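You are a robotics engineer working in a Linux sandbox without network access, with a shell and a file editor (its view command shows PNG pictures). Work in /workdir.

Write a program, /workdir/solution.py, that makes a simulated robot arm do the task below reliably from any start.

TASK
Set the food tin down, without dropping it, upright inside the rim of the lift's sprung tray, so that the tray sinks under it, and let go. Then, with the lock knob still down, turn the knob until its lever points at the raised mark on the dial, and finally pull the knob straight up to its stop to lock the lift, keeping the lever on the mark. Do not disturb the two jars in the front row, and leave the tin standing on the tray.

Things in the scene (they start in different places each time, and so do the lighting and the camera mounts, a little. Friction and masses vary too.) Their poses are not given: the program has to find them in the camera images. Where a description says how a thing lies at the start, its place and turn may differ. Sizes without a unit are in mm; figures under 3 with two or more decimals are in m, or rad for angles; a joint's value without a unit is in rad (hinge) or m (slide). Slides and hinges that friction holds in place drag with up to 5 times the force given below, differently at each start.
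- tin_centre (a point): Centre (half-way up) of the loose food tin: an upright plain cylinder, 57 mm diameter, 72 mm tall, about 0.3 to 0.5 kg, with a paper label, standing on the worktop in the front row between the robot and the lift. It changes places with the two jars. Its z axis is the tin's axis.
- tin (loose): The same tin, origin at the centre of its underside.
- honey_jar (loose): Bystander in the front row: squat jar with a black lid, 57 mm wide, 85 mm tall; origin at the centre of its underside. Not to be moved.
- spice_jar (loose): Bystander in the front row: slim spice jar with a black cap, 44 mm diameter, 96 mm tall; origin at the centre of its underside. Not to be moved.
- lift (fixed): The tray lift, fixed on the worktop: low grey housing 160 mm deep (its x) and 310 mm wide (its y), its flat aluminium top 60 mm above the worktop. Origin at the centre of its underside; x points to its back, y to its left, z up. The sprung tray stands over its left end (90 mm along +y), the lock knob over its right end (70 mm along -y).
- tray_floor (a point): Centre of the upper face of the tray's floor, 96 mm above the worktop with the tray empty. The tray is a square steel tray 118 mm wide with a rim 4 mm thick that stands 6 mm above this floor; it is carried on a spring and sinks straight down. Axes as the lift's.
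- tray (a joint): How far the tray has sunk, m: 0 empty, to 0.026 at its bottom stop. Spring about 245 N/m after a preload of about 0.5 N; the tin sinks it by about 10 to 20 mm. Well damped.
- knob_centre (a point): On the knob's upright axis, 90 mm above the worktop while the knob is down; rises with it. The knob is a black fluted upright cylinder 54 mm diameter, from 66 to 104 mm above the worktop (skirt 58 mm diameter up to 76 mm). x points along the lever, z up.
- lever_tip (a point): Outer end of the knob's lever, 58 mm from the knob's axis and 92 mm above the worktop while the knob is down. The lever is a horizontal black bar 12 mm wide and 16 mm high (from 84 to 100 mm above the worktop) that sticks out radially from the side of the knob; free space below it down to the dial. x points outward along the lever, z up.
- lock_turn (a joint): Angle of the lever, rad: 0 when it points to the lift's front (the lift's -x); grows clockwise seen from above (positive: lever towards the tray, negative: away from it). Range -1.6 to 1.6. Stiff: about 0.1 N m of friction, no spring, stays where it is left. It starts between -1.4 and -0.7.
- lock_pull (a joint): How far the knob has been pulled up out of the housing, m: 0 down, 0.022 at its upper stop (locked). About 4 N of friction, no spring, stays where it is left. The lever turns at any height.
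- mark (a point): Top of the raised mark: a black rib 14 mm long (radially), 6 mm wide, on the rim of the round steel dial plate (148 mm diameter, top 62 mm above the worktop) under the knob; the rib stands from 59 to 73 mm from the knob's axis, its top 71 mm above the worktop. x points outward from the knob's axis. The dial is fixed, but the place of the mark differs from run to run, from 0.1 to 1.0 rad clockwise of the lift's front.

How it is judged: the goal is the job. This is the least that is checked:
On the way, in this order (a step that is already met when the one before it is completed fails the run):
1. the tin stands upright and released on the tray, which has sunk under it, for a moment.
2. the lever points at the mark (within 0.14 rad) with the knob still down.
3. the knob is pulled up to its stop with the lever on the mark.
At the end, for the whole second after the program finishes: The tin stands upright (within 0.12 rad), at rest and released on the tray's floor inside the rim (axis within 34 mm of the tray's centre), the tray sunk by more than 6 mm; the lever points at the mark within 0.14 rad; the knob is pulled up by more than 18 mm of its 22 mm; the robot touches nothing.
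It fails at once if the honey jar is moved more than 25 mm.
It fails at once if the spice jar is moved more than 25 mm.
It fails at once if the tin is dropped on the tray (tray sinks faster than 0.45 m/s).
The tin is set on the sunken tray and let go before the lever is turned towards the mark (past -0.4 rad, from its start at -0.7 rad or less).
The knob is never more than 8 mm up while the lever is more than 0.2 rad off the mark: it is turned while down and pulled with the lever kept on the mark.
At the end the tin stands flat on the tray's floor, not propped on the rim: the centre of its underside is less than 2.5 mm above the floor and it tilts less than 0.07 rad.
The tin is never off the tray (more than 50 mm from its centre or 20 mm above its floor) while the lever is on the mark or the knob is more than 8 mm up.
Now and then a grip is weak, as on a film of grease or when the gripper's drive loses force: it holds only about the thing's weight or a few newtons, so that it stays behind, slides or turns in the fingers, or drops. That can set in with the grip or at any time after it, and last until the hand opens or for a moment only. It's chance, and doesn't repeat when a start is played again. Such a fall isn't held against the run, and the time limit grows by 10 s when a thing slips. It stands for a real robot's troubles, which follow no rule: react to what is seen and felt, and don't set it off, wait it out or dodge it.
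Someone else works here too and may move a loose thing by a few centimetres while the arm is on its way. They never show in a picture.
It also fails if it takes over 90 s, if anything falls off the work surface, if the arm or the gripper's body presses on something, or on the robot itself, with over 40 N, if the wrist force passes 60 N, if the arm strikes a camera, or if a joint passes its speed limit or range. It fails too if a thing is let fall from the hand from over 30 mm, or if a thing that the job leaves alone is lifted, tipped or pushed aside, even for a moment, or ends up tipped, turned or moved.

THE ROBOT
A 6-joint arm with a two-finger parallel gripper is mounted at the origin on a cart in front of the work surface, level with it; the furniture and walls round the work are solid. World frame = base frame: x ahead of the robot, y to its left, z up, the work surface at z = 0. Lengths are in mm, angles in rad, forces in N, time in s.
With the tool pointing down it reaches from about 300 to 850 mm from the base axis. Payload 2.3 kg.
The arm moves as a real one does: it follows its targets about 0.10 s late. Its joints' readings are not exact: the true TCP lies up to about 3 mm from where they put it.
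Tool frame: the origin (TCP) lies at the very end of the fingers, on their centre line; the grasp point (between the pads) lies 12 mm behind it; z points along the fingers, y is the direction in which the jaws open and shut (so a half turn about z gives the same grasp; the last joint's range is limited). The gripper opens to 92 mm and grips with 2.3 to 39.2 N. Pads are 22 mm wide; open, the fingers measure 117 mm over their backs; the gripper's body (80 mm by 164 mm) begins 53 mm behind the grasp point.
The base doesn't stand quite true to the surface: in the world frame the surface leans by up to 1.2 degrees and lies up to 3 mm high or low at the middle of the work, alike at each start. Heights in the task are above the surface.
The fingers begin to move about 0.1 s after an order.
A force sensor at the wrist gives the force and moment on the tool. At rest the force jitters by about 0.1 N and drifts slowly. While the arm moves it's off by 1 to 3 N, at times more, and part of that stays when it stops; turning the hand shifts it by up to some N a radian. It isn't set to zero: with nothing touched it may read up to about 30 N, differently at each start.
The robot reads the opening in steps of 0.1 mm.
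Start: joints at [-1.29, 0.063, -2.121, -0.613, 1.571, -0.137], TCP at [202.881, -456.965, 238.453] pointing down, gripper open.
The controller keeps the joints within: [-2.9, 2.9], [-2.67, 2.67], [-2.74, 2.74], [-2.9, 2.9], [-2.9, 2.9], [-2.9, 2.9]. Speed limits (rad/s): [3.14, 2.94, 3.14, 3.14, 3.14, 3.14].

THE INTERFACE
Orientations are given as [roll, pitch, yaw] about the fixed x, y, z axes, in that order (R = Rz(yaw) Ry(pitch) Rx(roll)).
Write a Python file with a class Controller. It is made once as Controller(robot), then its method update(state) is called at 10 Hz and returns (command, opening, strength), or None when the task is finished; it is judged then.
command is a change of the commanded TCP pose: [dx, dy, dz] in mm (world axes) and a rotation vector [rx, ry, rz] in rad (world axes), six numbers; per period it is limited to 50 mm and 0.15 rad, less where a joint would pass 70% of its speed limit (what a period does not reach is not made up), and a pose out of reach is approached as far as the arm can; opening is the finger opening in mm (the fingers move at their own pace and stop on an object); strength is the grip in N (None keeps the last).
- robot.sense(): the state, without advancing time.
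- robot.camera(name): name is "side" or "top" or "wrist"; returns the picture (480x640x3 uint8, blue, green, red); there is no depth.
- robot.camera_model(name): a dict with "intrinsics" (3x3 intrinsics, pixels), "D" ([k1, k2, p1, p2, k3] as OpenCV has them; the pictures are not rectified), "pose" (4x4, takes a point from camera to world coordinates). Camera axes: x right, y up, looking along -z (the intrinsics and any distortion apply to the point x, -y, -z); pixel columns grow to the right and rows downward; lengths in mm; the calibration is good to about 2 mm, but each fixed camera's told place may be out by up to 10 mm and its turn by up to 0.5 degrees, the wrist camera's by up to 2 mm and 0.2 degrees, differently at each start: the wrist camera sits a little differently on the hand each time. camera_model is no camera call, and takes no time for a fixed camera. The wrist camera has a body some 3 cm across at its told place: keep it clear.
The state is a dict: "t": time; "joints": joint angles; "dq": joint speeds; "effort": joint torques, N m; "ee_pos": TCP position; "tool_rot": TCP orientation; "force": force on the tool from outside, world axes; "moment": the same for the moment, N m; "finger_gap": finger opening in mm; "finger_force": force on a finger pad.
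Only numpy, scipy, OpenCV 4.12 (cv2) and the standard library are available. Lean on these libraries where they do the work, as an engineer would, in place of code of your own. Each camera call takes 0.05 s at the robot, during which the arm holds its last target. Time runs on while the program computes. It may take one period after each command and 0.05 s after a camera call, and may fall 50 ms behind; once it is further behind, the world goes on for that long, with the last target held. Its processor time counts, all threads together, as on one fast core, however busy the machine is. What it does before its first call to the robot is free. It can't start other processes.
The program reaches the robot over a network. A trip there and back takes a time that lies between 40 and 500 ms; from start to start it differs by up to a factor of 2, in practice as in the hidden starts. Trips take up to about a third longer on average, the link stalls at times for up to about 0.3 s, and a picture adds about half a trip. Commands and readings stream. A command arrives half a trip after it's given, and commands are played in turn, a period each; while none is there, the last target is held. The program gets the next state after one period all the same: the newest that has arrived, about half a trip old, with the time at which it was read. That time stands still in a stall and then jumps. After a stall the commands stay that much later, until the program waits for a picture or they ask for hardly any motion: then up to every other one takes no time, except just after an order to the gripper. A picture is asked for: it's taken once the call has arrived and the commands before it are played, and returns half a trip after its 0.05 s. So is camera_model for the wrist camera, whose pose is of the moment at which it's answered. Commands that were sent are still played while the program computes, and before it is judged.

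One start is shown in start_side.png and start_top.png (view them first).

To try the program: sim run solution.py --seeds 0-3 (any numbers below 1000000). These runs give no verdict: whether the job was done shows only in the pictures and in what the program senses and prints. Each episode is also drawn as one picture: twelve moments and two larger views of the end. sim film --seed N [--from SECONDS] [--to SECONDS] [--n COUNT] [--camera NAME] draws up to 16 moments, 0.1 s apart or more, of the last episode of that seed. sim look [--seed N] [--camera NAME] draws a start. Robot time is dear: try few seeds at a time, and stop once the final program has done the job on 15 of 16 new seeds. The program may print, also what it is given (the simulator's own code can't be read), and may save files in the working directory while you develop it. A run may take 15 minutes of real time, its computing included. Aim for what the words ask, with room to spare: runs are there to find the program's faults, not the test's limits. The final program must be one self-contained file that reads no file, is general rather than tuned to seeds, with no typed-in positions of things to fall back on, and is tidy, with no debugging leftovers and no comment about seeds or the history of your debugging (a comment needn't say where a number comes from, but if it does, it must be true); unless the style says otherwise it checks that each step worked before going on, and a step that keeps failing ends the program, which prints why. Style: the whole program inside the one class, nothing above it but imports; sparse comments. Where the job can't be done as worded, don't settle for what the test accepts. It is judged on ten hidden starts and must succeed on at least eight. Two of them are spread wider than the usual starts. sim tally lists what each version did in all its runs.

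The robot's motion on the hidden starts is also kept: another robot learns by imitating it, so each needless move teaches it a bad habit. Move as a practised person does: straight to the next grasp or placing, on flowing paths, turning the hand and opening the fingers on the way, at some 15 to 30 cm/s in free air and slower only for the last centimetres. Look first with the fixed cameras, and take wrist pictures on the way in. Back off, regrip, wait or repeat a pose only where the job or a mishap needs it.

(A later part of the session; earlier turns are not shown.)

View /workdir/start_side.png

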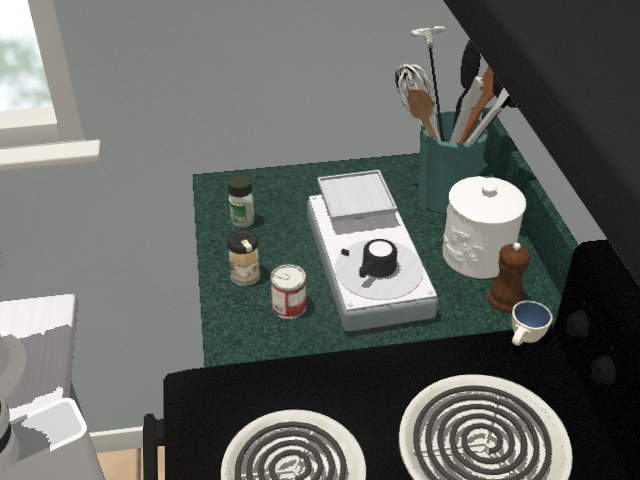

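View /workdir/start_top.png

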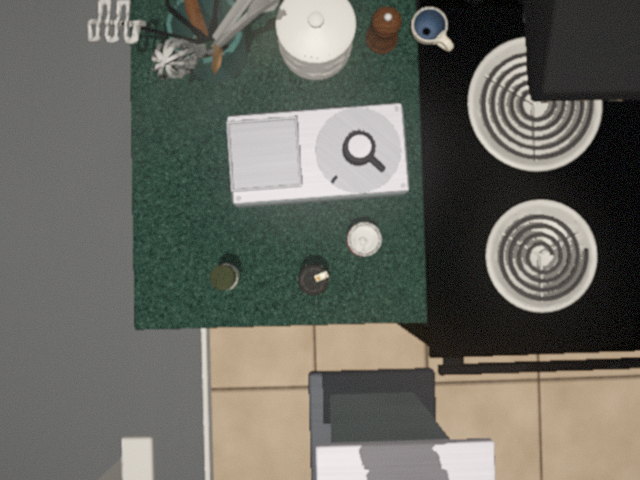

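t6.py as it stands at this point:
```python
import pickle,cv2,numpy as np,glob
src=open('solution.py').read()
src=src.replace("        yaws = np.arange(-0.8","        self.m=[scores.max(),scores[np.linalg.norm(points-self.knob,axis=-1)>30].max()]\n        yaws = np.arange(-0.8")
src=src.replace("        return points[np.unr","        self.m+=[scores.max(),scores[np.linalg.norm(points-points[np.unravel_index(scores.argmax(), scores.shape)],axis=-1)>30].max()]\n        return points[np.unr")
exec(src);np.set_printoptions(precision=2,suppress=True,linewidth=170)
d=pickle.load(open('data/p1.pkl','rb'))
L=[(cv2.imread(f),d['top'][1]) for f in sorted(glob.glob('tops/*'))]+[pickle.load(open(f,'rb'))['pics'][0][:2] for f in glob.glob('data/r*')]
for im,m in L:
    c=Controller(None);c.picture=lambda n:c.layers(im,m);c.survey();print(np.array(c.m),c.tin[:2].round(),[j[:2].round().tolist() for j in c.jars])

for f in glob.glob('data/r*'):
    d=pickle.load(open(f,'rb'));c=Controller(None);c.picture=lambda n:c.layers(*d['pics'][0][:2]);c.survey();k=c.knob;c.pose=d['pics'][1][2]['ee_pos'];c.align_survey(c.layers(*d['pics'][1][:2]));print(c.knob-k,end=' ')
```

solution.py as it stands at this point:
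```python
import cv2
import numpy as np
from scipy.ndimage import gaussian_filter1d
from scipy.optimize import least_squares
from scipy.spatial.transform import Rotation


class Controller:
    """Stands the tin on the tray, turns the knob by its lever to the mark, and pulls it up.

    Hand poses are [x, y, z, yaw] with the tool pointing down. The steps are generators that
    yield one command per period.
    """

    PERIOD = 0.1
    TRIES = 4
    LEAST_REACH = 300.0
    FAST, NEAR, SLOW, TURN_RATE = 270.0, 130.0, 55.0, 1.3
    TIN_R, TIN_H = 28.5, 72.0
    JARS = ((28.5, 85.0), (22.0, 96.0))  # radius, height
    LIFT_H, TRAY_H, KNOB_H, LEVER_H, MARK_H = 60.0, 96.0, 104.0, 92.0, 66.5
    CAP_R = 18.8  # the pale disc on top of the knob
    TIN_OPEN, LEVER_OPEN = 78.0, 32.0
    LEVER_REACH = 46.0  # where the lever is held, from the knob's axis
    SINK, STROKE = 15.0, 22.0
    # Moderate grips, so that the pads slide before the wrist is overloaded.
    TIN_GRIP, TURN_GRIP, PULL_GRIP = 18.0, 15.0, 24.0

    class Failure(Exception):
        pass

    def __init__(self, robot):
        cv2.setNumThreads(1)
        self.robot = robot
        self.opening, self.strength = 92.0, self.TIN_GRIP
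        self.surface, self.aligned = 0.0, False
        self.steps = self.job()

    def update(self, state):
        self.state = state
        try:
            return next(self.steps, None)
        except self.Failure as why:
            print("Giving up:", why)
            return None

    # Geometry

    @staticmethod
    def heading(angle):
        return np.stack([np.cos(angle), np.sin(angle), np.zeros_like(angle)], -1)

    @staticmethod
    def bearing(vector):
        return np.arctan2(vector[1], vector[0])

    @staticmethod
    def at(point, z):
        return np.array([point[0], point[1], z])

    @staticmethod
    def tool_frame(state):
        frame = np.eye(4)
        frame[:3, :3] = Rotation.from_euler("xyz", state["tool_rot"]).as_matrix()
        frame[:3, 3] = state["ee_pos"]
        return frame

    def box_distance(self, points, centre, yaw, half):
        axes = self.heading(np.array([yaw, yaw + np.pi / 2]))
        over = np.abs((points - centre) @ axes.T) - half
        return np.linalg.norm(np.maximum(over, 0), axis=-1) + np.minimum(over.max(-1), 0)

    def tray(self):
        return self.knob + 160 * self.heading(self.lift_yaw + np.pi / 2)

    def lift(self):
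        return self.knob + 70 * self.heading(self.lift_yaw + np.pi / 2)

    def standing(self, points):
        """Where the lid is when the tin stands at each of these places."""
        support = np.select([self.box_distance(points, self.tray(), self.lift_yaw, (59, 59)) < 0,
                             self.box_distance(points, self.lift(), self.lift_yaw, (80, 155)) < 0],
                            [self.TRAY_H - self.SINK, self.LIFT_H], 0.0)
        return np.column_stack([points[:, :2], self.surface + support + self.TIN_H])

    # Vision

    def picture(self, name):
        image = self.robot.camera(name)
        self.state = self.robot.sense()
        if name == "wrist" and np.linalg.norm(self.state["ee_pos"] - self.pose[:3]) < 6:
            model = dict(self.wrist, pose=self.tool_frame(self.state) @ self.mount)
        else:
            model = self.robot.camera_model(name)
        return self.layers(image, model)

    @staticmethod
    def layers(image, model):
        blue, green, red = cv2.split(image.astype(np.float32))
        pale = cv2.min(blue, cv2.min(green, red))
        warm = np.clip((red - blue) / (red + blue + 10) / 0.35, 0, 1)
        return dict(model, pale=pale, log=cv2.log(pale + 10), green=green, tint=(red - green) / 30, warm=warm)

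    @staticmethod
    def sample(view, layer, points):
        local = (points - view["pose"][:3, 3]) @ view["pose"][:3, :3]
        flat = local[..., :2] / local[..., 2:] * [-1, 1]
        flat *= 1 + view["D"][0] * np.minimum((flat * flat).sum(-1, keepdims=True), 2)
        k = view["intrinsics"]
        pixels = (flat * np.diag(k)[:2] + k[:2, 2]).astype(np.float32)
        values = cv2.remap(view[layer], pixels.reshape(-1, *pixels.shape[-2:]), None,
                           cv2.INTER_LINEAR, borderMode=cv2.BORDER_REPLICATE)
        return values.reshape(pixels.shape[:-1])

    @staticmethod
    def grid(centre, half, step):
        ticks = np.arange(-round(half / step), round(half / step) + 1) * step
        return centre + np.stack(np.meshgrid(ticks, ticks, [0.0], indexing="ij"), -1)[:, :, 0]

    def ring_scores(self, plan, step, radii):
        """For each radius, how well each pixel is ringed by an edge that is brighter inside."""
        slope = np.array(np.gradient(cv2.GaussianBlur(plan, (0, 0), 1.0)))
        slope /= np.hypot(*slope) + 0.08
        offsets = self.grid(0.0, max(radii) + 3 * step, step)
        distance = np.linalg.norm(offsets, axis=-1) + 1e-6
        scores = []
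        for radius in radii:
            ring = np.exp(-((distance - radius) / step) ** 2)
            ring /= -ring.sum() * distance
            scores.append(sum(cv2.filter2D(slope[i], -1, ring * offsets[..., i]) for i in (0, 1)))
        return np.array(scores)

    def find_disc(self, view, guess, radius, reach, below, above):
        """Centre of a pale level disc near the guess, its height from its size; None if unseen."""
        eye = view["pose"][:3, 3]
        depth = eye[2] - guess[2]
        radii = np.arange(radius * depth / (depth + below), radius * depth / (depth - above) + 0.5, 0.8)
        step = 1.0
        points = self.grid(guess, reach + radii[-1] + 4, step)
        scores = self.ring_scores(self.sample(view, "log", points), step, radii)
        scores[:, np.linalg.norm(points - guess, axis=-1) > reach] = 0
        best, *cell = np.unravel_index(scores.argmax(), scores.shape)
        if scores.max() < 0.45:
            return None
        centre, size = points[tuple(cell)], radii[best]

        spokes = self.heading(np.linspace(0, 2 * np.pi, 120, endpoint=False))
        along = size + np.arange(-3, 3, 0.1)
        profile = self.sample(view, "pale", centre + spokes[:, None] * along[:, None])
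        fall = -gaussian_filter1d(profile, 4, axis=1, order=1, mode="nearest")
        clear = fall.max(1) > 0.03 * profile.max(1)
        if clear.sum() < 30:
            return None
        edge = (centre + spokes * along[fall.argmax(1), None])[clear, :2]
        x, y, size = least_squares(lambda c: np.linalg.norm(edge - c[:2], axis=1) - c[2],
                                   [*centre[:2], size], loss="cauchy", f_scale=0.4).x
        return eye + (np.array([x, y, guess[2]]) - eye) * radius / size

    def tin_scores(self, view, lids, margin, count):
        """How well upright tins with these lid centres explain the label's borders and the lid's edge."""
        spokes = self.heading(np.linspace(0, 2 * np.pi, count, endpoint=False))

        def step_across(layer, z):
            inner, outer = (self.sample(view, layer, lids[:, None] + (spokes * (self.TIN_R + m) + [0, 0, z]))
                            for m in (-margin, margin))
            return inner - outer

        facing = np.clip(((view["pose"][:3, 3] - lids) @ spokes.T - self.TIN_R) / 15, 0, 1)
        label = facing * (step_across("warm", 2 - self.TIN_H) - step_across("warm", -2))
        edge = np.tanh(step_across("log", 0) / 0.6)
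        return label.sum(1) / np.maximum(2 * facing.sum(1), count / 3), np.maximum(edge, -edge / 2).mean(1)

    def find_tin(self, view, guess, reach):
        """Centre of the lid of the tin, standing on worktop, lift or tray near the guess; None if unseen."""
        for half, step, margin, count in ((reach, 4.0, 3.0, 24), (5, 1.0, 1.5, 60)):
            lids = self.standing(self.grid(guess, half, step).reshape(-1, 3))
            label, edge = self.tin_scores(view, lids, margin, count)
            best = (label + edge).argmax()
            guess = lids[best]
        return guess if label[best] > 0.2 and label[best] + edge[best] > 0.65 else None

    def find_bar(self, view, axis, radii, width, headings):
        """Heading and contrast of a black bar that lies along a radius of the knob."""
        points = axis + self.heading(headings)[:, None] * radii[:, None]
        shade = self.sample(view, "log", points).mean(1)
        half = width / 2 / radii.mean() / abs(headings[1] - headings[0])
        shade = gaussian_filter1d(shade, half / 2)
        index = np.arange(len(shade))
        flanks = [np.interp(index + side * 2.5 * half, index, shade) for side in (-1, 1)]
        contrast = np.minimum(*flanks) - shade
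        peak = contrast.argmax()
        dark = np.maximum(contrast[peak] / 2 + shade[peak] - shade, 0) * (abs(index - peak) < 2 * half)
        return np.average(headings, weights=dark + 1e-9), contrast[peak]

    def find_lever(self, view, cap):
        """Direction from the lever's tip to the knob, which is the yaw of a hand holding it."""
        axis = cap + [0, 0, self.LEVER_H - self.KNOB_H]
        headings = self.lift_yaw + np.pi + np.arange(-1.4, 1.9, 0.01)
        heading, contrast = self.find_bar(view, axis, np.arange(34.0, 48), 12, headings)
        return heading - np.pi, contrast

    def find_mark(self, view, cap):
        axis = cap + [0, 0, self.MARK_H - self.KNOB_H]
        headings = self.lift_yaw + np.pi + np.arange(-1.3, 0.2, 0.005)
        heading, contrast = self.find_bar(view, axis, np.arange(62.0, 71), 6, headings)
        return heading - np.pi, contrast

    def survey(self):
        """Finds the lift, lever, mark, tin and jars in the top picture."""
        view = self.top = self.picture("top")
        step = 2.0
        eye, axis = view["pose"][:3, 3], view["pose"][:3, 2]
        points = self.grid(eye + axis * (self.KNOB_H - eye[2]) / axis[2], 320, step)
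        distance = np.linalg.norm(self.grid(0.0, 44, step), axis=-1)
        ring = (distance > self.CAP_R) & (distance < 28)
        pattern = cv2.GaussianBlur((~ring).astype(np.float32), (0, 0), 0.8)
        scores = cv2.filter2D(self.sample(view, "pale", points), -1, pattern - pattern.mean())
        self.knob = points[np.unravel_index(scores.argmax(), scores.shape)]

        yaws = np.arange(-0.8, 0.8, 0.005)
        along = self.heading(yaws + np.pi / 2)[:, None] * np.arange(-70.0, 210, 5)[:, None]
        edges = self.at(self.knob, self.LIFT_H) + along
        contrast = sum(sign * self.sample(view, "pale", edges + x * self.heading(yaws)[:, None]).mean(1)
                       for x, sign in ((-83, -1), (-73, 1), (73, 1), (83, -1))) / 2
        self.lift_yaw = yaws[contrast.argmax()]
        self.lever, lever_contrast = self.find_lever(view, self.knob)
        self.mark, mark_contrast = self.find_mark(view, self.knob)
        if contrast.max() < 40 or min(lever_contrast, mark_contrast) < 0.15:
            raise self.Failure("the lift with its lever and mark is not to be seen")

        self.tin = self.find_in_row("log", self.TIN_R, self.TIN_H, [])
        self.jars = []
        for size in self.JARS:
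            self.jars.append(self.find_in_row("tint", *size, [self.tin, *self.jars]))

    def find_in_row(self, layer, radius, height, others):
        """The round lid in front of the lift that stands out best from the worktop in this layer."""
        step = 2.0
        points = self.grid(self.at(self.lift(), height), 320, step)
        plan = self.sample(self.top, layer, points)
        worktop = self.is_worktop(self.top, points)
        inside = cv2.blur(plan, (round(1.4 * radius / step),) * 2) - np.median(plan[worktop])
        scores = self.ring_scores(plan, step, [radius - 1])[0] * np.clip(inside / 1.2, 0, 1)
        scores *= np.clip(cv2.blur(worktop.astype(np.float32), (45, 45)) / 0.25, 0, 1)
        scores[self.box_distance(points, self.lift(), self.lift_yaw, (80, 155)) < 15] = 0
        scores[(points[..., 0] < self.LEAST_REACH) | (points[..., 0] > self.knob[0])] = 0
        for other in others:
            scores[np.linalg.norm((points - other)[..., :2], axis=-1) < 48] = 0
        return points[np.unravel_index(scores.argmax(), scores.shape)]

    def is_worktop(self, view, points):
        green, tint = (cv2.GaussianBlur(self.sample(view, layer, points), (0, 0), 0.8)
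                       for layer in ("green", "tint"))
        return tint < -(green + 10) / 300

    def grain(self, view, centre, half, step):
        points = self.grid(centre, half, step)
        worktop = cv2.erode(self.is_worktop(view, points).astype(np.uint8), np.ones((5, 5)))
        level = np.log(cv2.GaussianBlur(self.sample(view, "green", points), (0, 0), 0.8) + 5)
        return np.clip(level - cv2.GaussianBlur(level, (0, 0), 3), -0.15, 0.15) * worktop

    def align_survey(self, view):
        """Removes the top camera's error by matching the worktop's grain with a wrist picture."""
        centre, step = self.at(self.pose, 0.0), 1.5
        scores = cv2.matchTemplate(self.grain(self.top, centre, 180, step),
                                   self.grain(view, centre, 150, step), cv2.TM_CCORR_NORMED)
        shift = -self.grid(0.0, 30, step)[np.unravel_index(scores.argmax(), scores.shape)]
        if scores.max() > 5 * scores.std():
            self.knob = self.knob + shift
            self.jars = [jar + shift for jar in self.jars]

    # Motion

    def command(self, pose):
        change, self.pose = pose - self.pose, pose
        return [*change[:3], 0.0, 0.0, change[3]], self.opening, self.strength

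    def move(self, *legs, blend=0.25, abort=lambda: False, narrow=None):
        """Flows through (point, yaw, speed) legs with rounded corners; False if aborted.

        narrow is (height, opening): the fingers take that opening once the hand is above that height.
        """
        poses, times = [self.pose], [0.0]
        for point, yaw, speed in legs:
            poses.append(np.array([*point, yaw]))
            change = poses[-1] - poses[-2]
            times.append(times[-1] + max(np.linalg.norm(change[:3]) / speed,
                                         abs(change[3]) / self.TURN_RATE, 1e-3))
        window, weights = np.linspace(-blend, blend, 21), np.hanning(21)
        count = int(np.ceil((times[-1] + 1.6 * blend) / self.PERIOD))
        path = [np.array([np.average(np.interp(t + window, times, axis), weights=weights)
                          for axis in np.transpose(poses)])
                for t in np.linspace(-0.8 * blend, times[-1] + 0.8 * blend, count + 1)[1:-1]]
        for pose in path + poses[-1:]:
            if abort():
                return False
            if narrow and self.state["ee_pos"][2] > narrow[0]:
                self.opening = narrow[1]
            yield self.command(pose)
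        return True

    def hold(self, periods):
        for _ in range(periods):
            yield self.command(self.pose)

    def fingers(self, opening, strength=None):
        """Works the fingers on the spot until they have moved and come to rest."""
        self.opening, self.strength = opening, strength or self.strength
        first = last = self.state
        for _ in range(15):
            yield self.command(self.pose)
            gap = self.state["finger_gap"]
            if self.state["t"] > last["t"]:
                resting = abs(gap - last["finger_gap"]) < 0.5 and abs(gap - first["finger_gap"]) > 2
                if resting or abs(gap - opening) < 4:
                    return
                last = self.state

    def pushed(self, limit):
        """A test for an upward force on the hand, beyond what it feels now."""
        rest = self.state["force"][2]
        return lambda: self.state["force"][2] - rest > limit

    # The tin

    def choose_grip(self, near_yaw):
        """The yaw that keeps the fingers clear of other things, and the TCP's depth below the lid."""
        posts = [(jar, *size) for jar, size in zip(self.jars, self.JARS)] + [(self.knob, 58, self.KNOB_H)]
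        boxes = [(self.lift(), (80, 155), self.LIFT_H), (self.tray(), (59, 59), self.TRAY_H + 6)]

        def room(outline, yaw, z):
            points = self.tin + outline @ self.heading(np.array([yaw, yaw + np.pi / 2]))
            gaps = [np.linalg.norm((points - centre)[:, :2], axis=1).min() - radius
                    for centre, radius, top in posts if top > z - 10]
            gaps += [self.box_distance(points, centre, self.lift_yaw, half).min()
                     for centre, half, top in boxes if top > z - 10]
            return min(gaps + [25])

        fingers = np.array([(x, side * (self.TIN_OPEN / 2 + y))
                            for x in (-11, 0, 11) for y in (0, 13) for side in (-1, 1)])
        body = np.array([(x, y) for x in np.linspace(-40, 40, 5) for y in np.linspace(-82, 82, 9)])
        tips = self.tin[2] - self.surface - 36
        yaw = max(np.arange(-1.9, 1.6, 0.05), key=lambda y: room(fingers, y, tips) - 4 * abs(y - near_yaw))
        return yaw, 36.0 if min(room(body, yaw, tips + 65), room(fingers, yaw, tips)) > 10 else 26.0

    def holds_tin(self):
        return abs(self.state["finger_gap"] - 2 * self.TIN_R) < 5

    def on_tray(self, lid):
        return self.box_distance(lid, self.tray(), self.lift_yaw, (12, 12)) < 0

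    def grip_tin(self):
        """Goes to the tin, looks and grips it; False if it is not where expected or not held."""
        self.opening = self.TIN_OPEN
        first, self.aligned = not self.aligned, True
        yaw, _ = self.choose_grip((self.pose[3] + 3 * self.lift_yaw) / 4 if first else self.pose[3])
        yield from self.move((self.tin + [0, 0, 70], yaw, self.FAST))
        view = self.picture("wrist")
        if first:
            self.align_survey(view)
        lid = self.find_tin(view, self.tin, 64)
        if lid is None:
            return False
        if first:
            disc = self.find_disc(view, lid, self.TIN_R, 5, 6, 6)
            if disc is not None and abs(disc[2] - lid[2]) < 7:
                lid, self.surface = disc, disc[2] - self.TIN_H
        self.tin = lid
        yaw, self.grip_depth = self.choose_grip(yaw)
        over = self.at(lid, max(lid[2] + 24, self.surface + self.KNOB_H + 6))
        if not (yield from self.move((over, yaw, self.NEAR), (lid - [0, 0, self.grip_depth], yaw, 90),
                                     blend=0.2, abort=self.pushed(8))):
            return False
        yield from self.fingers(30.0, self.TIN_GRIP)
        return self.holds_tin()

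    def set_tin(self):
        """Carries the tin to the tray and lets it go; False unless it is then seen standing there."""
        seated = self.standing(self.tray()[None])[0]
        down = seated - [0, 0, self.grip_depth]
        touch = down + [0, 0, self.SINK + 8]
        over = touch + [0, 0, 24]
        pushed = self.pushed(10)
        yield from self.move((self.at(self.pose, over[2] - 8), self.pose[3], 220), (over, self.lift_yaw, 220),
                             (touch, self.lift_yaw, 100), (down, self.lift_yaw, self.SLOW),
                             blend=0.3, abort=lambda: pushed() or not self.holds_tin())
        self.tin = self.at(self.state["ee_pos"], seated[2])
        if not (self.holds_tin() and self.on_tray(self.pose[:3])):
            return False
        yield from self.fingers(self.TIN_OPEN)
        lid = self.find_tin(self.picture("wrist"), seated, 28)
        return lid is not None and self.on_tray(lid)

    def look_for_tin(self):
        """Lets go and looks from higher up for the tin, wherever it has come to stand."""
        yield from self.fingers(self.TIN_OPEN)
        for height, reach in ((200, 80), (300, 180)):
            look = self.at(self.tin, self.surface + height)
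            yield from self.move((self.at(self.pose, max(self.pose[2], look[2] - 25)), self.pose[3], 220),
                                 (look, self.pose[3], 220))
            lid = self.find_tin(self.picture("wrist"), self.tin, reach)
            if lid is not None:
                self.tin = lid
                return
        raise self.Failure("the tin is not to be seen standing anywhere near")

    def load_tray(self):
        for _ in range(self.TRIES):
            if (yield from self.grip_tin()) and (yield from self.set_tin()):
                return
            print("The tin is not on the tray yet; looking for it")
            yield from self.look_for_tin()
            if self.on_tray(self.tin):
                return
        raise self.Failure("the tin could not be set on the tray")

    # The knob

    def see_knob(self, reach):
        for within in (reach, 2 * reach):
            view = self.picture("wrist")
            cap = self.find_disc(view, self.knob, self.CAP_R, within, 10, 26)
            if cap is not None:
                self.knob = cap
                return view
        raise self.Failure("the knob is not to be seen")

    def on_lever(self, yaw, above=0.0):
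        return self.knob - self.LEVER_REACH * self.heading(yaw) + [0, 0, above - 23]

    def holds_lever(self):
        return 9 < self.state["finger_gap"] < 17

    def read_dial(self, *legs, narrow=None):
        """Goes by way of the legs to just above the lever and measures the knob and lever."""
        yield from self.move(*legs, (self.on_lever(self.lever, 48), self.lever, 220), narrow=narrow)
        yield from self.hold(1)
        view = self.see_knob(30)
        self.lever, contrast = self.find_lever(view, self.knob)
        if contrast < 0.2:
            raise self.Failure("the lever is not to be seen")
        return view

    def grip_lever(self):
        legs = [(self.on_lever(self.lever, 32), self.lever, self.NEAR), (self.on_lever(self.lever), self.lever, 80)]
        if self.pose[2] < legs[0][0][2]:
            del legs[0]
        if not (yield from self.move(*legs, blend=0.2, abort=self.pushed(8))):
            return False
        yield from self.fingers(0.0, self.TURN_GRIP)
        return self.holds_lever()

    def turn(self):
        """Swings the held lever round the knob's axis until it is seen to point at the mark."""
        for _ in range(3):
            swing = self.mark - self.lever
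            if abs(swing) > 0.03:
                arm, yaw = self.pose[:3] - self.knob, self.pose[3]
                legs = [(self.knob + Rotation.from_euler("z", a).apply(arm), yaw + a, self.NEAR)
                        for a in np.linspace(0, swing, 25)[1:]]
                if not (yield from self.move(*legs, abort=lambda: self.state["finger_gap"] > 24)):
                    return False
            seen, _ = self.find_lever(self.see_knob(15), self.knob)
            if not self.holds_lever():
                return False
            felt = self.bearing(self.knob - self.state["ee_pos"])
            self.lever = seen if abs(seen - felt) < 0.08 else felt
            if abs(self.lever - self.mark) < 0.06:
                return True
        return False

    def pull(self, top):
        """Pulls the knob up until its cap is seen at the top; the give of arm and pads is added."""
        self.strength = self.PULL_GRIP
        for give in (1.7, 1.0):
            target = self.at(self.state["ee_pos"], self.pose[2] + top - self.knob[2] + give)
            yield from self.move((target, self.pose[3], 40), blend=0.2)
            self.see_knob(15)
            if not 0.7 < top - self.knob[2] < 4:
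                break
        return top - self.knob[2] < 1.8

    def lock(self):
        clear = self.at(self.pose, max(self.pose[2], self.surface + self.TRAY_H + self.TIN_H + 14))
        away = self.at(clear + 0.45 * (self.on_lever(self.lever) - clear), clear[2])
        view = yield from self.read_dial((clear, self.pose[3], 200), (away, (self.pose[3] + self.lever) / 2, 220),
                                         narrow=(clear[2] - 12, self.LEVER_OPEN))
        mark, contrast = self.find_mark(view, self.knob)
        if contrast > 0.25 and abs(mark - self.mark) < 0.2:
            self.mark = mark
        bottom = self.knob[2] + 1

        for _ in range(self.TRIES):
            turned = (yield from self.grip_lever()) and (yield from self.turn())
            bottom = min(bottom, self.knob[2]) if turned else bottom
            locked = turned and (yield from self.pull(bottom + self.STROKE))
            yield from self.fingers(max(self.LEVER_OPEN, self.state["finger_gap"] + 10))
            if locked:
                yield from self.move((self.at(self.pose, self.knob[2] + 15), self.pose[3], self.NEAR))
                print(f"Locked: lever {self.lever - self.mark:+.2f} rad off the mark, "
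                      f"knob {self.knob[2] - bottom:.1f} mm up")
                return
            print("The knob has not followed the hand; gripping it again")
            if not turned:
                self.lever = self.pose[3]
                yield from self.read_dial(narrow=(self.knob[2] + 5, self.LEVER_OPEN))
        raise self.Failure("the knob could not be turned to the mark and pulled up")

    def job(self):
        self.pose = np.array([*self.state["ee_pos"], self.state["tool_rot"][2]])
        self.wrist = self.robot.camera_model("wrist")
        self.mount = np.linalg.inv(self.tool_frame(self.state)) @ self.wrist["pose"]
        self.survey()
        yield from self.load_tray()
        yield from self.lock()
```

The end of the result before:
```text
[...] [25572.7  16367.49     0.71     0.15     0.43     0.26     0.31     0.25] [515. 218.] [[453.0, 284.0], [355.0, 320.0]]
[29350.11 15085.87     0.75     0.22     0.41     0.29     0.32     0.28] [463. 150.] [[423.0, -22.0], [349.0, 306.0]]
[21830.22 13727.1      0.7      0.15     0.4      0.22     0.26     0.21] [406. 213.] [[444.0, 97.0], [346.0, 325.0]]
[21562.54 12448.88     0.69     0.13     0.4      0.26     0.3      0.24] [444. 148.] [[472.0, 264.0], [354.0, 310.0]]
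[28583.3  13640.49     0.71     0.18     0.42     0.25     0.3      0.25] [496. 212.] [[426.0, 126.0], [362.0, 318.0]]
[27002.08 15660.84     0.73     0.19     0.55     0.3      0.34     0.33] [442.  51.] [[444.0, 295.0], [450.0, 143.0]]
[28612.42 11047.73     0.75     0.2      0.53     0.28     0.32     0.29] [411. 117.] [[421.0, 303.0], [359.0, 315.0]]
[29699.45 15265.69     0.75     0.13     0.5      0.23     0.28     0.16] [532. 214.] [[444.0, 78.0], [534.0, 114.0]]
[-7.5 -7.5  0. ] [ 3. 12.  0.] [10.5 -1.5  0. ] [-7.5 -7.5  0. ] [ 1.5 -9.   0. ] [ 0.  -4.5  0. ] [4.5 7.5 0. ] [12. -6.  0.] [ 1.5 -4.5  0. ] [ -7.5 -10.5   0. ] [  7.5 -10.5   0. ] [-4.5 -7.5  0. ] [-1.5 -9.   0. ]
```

```bash
cd /workdir; python3 - <<'E'
s=open('solution.py').read()
def rep(a,b):
    global s
    assert a in s,a
    s=s.replace(a,b)
rep("""        inside = cv2.blur(plan, (round(1.4 * radius / step),) * 2) - np.median(plan[worktop])
        scores = self.ring_scores(plan, step, [radius - 1])[0] * np.clip(inside / 1.2, 0, 1)
        scores *= np.clip(cv2.blur(worktop.astype(np.float32), (45, 45)) / 0.25, 0, 1)
""","""        patches, _ = cv2.findContours(cv2.erode(worktop, np.ones((3, 3))), cv2.RETR_EXTERNAL, cv2.CHAIN_APPROX_SIMPLE)
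        extent = cv2.fillConvexPoly(np.zeros_like(worktop), cv2.convexHull(max(patches, key=cv2.contourArea)), 1)
        inside = cv2.blur(plan, (round(1.4 * radius / step),) * 2) - np.median(plan[worktop > 0])
        scores = self.ring_scores(plan, step, [radius - 1])[0] * np.clip(inside / contrast, 0, 1)
        scores *= cv2.dilate(extent, np.ones((9, 9)))
""")
rep("layer, radius, height, others):","layer, contrast, radius, height, others):")
rep('find_in_row("log", ','find_in_row("log", 1.2, ');rep('find_in_row("tint", ','find_in_row("tint", 0.5, ')
rep("return tint < -(green + 10) / 300","return (tint < -(green + 10) / 300).astype(np.uint8)")
rep("self.is_worktop(view, points).astype(np.uint8)","self.is_worktop(view, points)")
open('solution.py','w').write(s)
E
python3 t6.py; python3 t2.py 2>&1 | head -3
```

View /workdir/pics/film_11_13.png

```text
[26401.05 16708.19     0.74     0.07     0.65     0.39     0.51     0.17] [498. 235.] [[436.0, 299.0], [462.0, 41.0]]
[29089.42 15332.35     0.72     0.19     0.67     0.39     0.57     0.16] [379. 307.] [[381.0, -1.0], [367.0, 145.0]]
[30554.17 15433.42     0.78     0.12     0.69     0.43     0.58     0.21] [512. 215.] [[420.0, 87.0], [508.0, 117.0]]
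[22413.71 11497.16     0.72     0.06     0.63     0.2      0.31     0.14] [426. 114.] [[418.0, 298.0], [440.0, -22.0]]
[27574.12 15040.65     0.74     0.15     0.69     0.45     0.53     0.32] [435. 171.] [[431.0, 305.0], [425.0, 13.0]]
[21672.82 12433.89     0.69     0.06     0.63     0.44     0.47     0.17] [422. 142.] [[452.0, 258.0], [414.0, 24.0]]
[29778.11 15384.87     0.78     0.15     0.53     0.52     0.56     0.16] [454. 155.] [[412.0, -15.0], [448.0, 255.0]]
[21917.58 13713.8      0.7      0.07     0.65     0.52     0.46     0.14] [404. 203.] [[442.0, 89.0], [430.0, 5.0]]
[28279.18 11265.38     0.76     0.09     0.68     0.5      0.55     0.18] [386. 105.] [[398.0, 287.0], [434.0, 23.0]]
[29108.67 13610.29     0.73     0.08     0.64     0.25     0.42     0.18] [466. 207.] [[396.0, 125.0], [414.0, -1.0]]
[27269.25 14012.47     0.38     0.16     0.68     0.38     0.6      0.24] [428.   3.] [[416.0, 297.0], [412.0, 135.0]]
[20527.03 10326.37     0.78     0.06     0.6      0.34     0.43     0.17] [395.  -1.] [[385.0, 151.0], [387.0, 331.0]]
[30069.39 12458.36     0.78     0.1      0.7      0.3      0.4      0.17] [375. 119.] [[397.0, 245.0], [387.0, -13.0]]
[28489.11 19078.47     0.75     0.13     0.68     0.26     0.41     0.16] [421. 231.] [[465.0, 151.0], [411.0, 9.0]]
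[28812.78 12249.31     0.74     0.11     0.7      0.54     0.53     0.19] [414. -18.] [[434.0, 98.0], [438.0, 262.0]]
[21227.01 13052.73     0.74     0.1      0.64     0.27     0.32     0.18] [442. 147.] [[414.0, 293.0], [432.0, 27.0]]
[24198.43 13896.2      0.75     0.09     0.65     0.25     0.38     0.19] [439. 241.] [[401.0, 77.0], [419.0, -7.0]]
[29795.14 13569.53     0.78     0.09     0.69     0.41     0.61     0.16] [460. 183.] [[442.0, 43.0], [418.0, 119.0]]
[28266.69 14792.46     0.74     0.17     0.7      0.44     0.5      0.16] [526. 352.] [[410.0, 124.0], [416.0, 42.0]]
[30944.25 15203.58     0.76     0.12     0.71     0.5      0.53     0.17] [412. 133.] [[416.0, 277.0], [412.0, 17.0]]
[26635.29 11969.76     0.77     0.1      0.64     0.32     0.53     0.19] [417. -11.] [[433.0, 287.0], [421.0, 81.0]]
[25353.15 11647.64     0.78     0.17     0.42     0.42     0.51     0.18] [391. 191.] [[419.0, -5.0], [399.0, 273.0]]
[30553.74 13314.43     0.76     0.11     0.71     0.49     0.57     0.17] [426. 247.] [[440.0, 401.0], [430.0, 33.0]]
[27506.47 12496.47     0.77     0.17     0.7      0.45     0.57     0.17] [458. 267.] [[386.0, 107.0], [390.0, 15.0]]
[22911.28 13418.55     0.68     0.05     0.56     0.22     0.35     0.2 ] [394. 197.] [[408.0, 323.0], [426.0, -13.0]]
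[21763.03 11881.08     0.68     0.06     0.55     0.31     0.45     0.21] [449. 191.] [[407.0, 7.0], [409.0, 279.0]]
[25358.55 11509.94     0.73     0.08     0.65     0.4      0.57     0.16] [412. 359.] [[406.0, 19.0], [408.0, 121.0]]
[28412.95 18505.19     0.77     0.15     0.58     0.45     0.59     0.15] [468. 148.] [[400.0, -6.0], [396.0, 232.0]]
[24970.12 11921.03     0.73     0.07     0.53     0.4      0.5      0.17] [418. 126.] [[402.0, -18.0], [388.0, 242.0]]
[31122.39 15621.03     0.77     0.09     0.69     0.46     0.55     0.15] [490.  89.] [[408.0, 271.0], [428.0, -5.0]]
[23760.46 14098.7      0.51     0.1      0.45     0.42     0.53     0.19] [498. 373.] [[402.0, -31.0], [408.0, 103.0]]
[23559.35 10837.78     0.73     0.08     0.7      0.26     0.6      0.16] [387.  -9.] [[395.0, 259.0], [403.0, 155.0]]
[22571.   10428.85     0.73     0.1      0.63     0.27     0.45     0.2 ] [382.  48.] [[382.0, 236.0], [442.0, 114.0]]
[26789.96 16246.26     0.76     0.12     0.69     0.26     0.42     0.15] [477. 203.] [[421.0, 325.0], [427.0, -15.0]]
[26822.89 12342.44     0.75     0.13     0.69     0.34     0.61     0.15] [424. -10.] [[400.0, 262.0], [440.0, 124.0]]
[25808.08 14137.48     0.71     0.13     0.71     0.37     0.59     0.15] [390.  -3.] [[410.0, 275.0], [404.0, 111.0]]
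[22184.74 11485.38     0.71     0.07     0.62     0.19     0.3      0.15] [442. 126.] [[434.0, 310.0], [456.0, -12.0]]
[26733.95 14124.82     0.42     0.16     0.68     0.41     0.57     0.24] [445. -28.] [[431.0, 276.0], [429.0, 110.0]]
[29158.34 15134.       0.72     0.2      0.67     0.4      0.58     0.16] [408. 304.] [[418.0, -4.0], [400.0, 142.0]]
[22184.74 11485.38     0.71     0.07     0.62     0.19     0.3      0.15] [442. 126.] [[434.0, 310.0], [456.0, -12.0]]
[26872.03 14999.23     0.74     0.14     0.68     0.45     0.54     0.3 ] [472. 179.] [[468.0, 313.0], [462.0, 21.0]]
[25572.7  16367.49     0.71     0.07     0.65     0.41     0.46     0.17] [515. 218.] [[453.0, 284.0], [477.0, 20.0]]
[29350.11 15085.87     0.75     0.15     0.53     0.53     0.38     0.18] [463. 150.] [[449.0, 254.0], [425.0, -12.0]]
[21830.22 13727.1      0.7      0.07     0.65     0.53     0.44     0.14] [406. 213.] [[444.0, 97.0], [432.0, 15.0]]
[21562.54 12448.88     0.69     0.06     0.63     0.44     0.48     0.18] [444. 148.] [[472.0, 264.0], [436.0, 32.0]]
[28583.3  13640.49     0.71     0.07     0.64     0.29     0.42     0.18] [496. 212.] [[426.0, 126.0], [444.0, -2.0]]
[27002.08 15660.84     0.73     0.14     0.7      0.41     0.62     0.18] [442.  51.] [[444.0, 295.0], [450.0, 143.0]]
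[28612.42 11047.73     0.75     0.1      0.67     0.53     0.52     0.2 ] [411. 117.] [[421.0, 303.0], [461.0, 35.0]]
[29699.45 15265.69     0.75     0.13     0.69     0.48     0.55     0.14] [532. 214.] [[444.0, 78.0], [534.0, 114.0]]
[-7.5 -7.5  0. ] [ 3. 12.  0.] [10.5 -1.5  0. ] [-7.5 -7.5  0. ] [ 1.5 -9.   0. ] [ 0.  -4.5  0. ] [4.5 7.5 0. ] [12. -6.  0.] [ 1.5 -4.5  0. ] [ -7.5 -10.5   0. ] [  7.5 -10.5   0. ] [-4.5 -7.5  0. ] [-1.5 -9.   0. ] 10 0 [-0.14 -0.83  0.24] 0.14
Traceback (most recent call last):
  File "/workdir/t2.py", line 12, in <module>
```

```text
The path /workdir/pics/film_11_13.png does not exist. Please provide a valid path.
```

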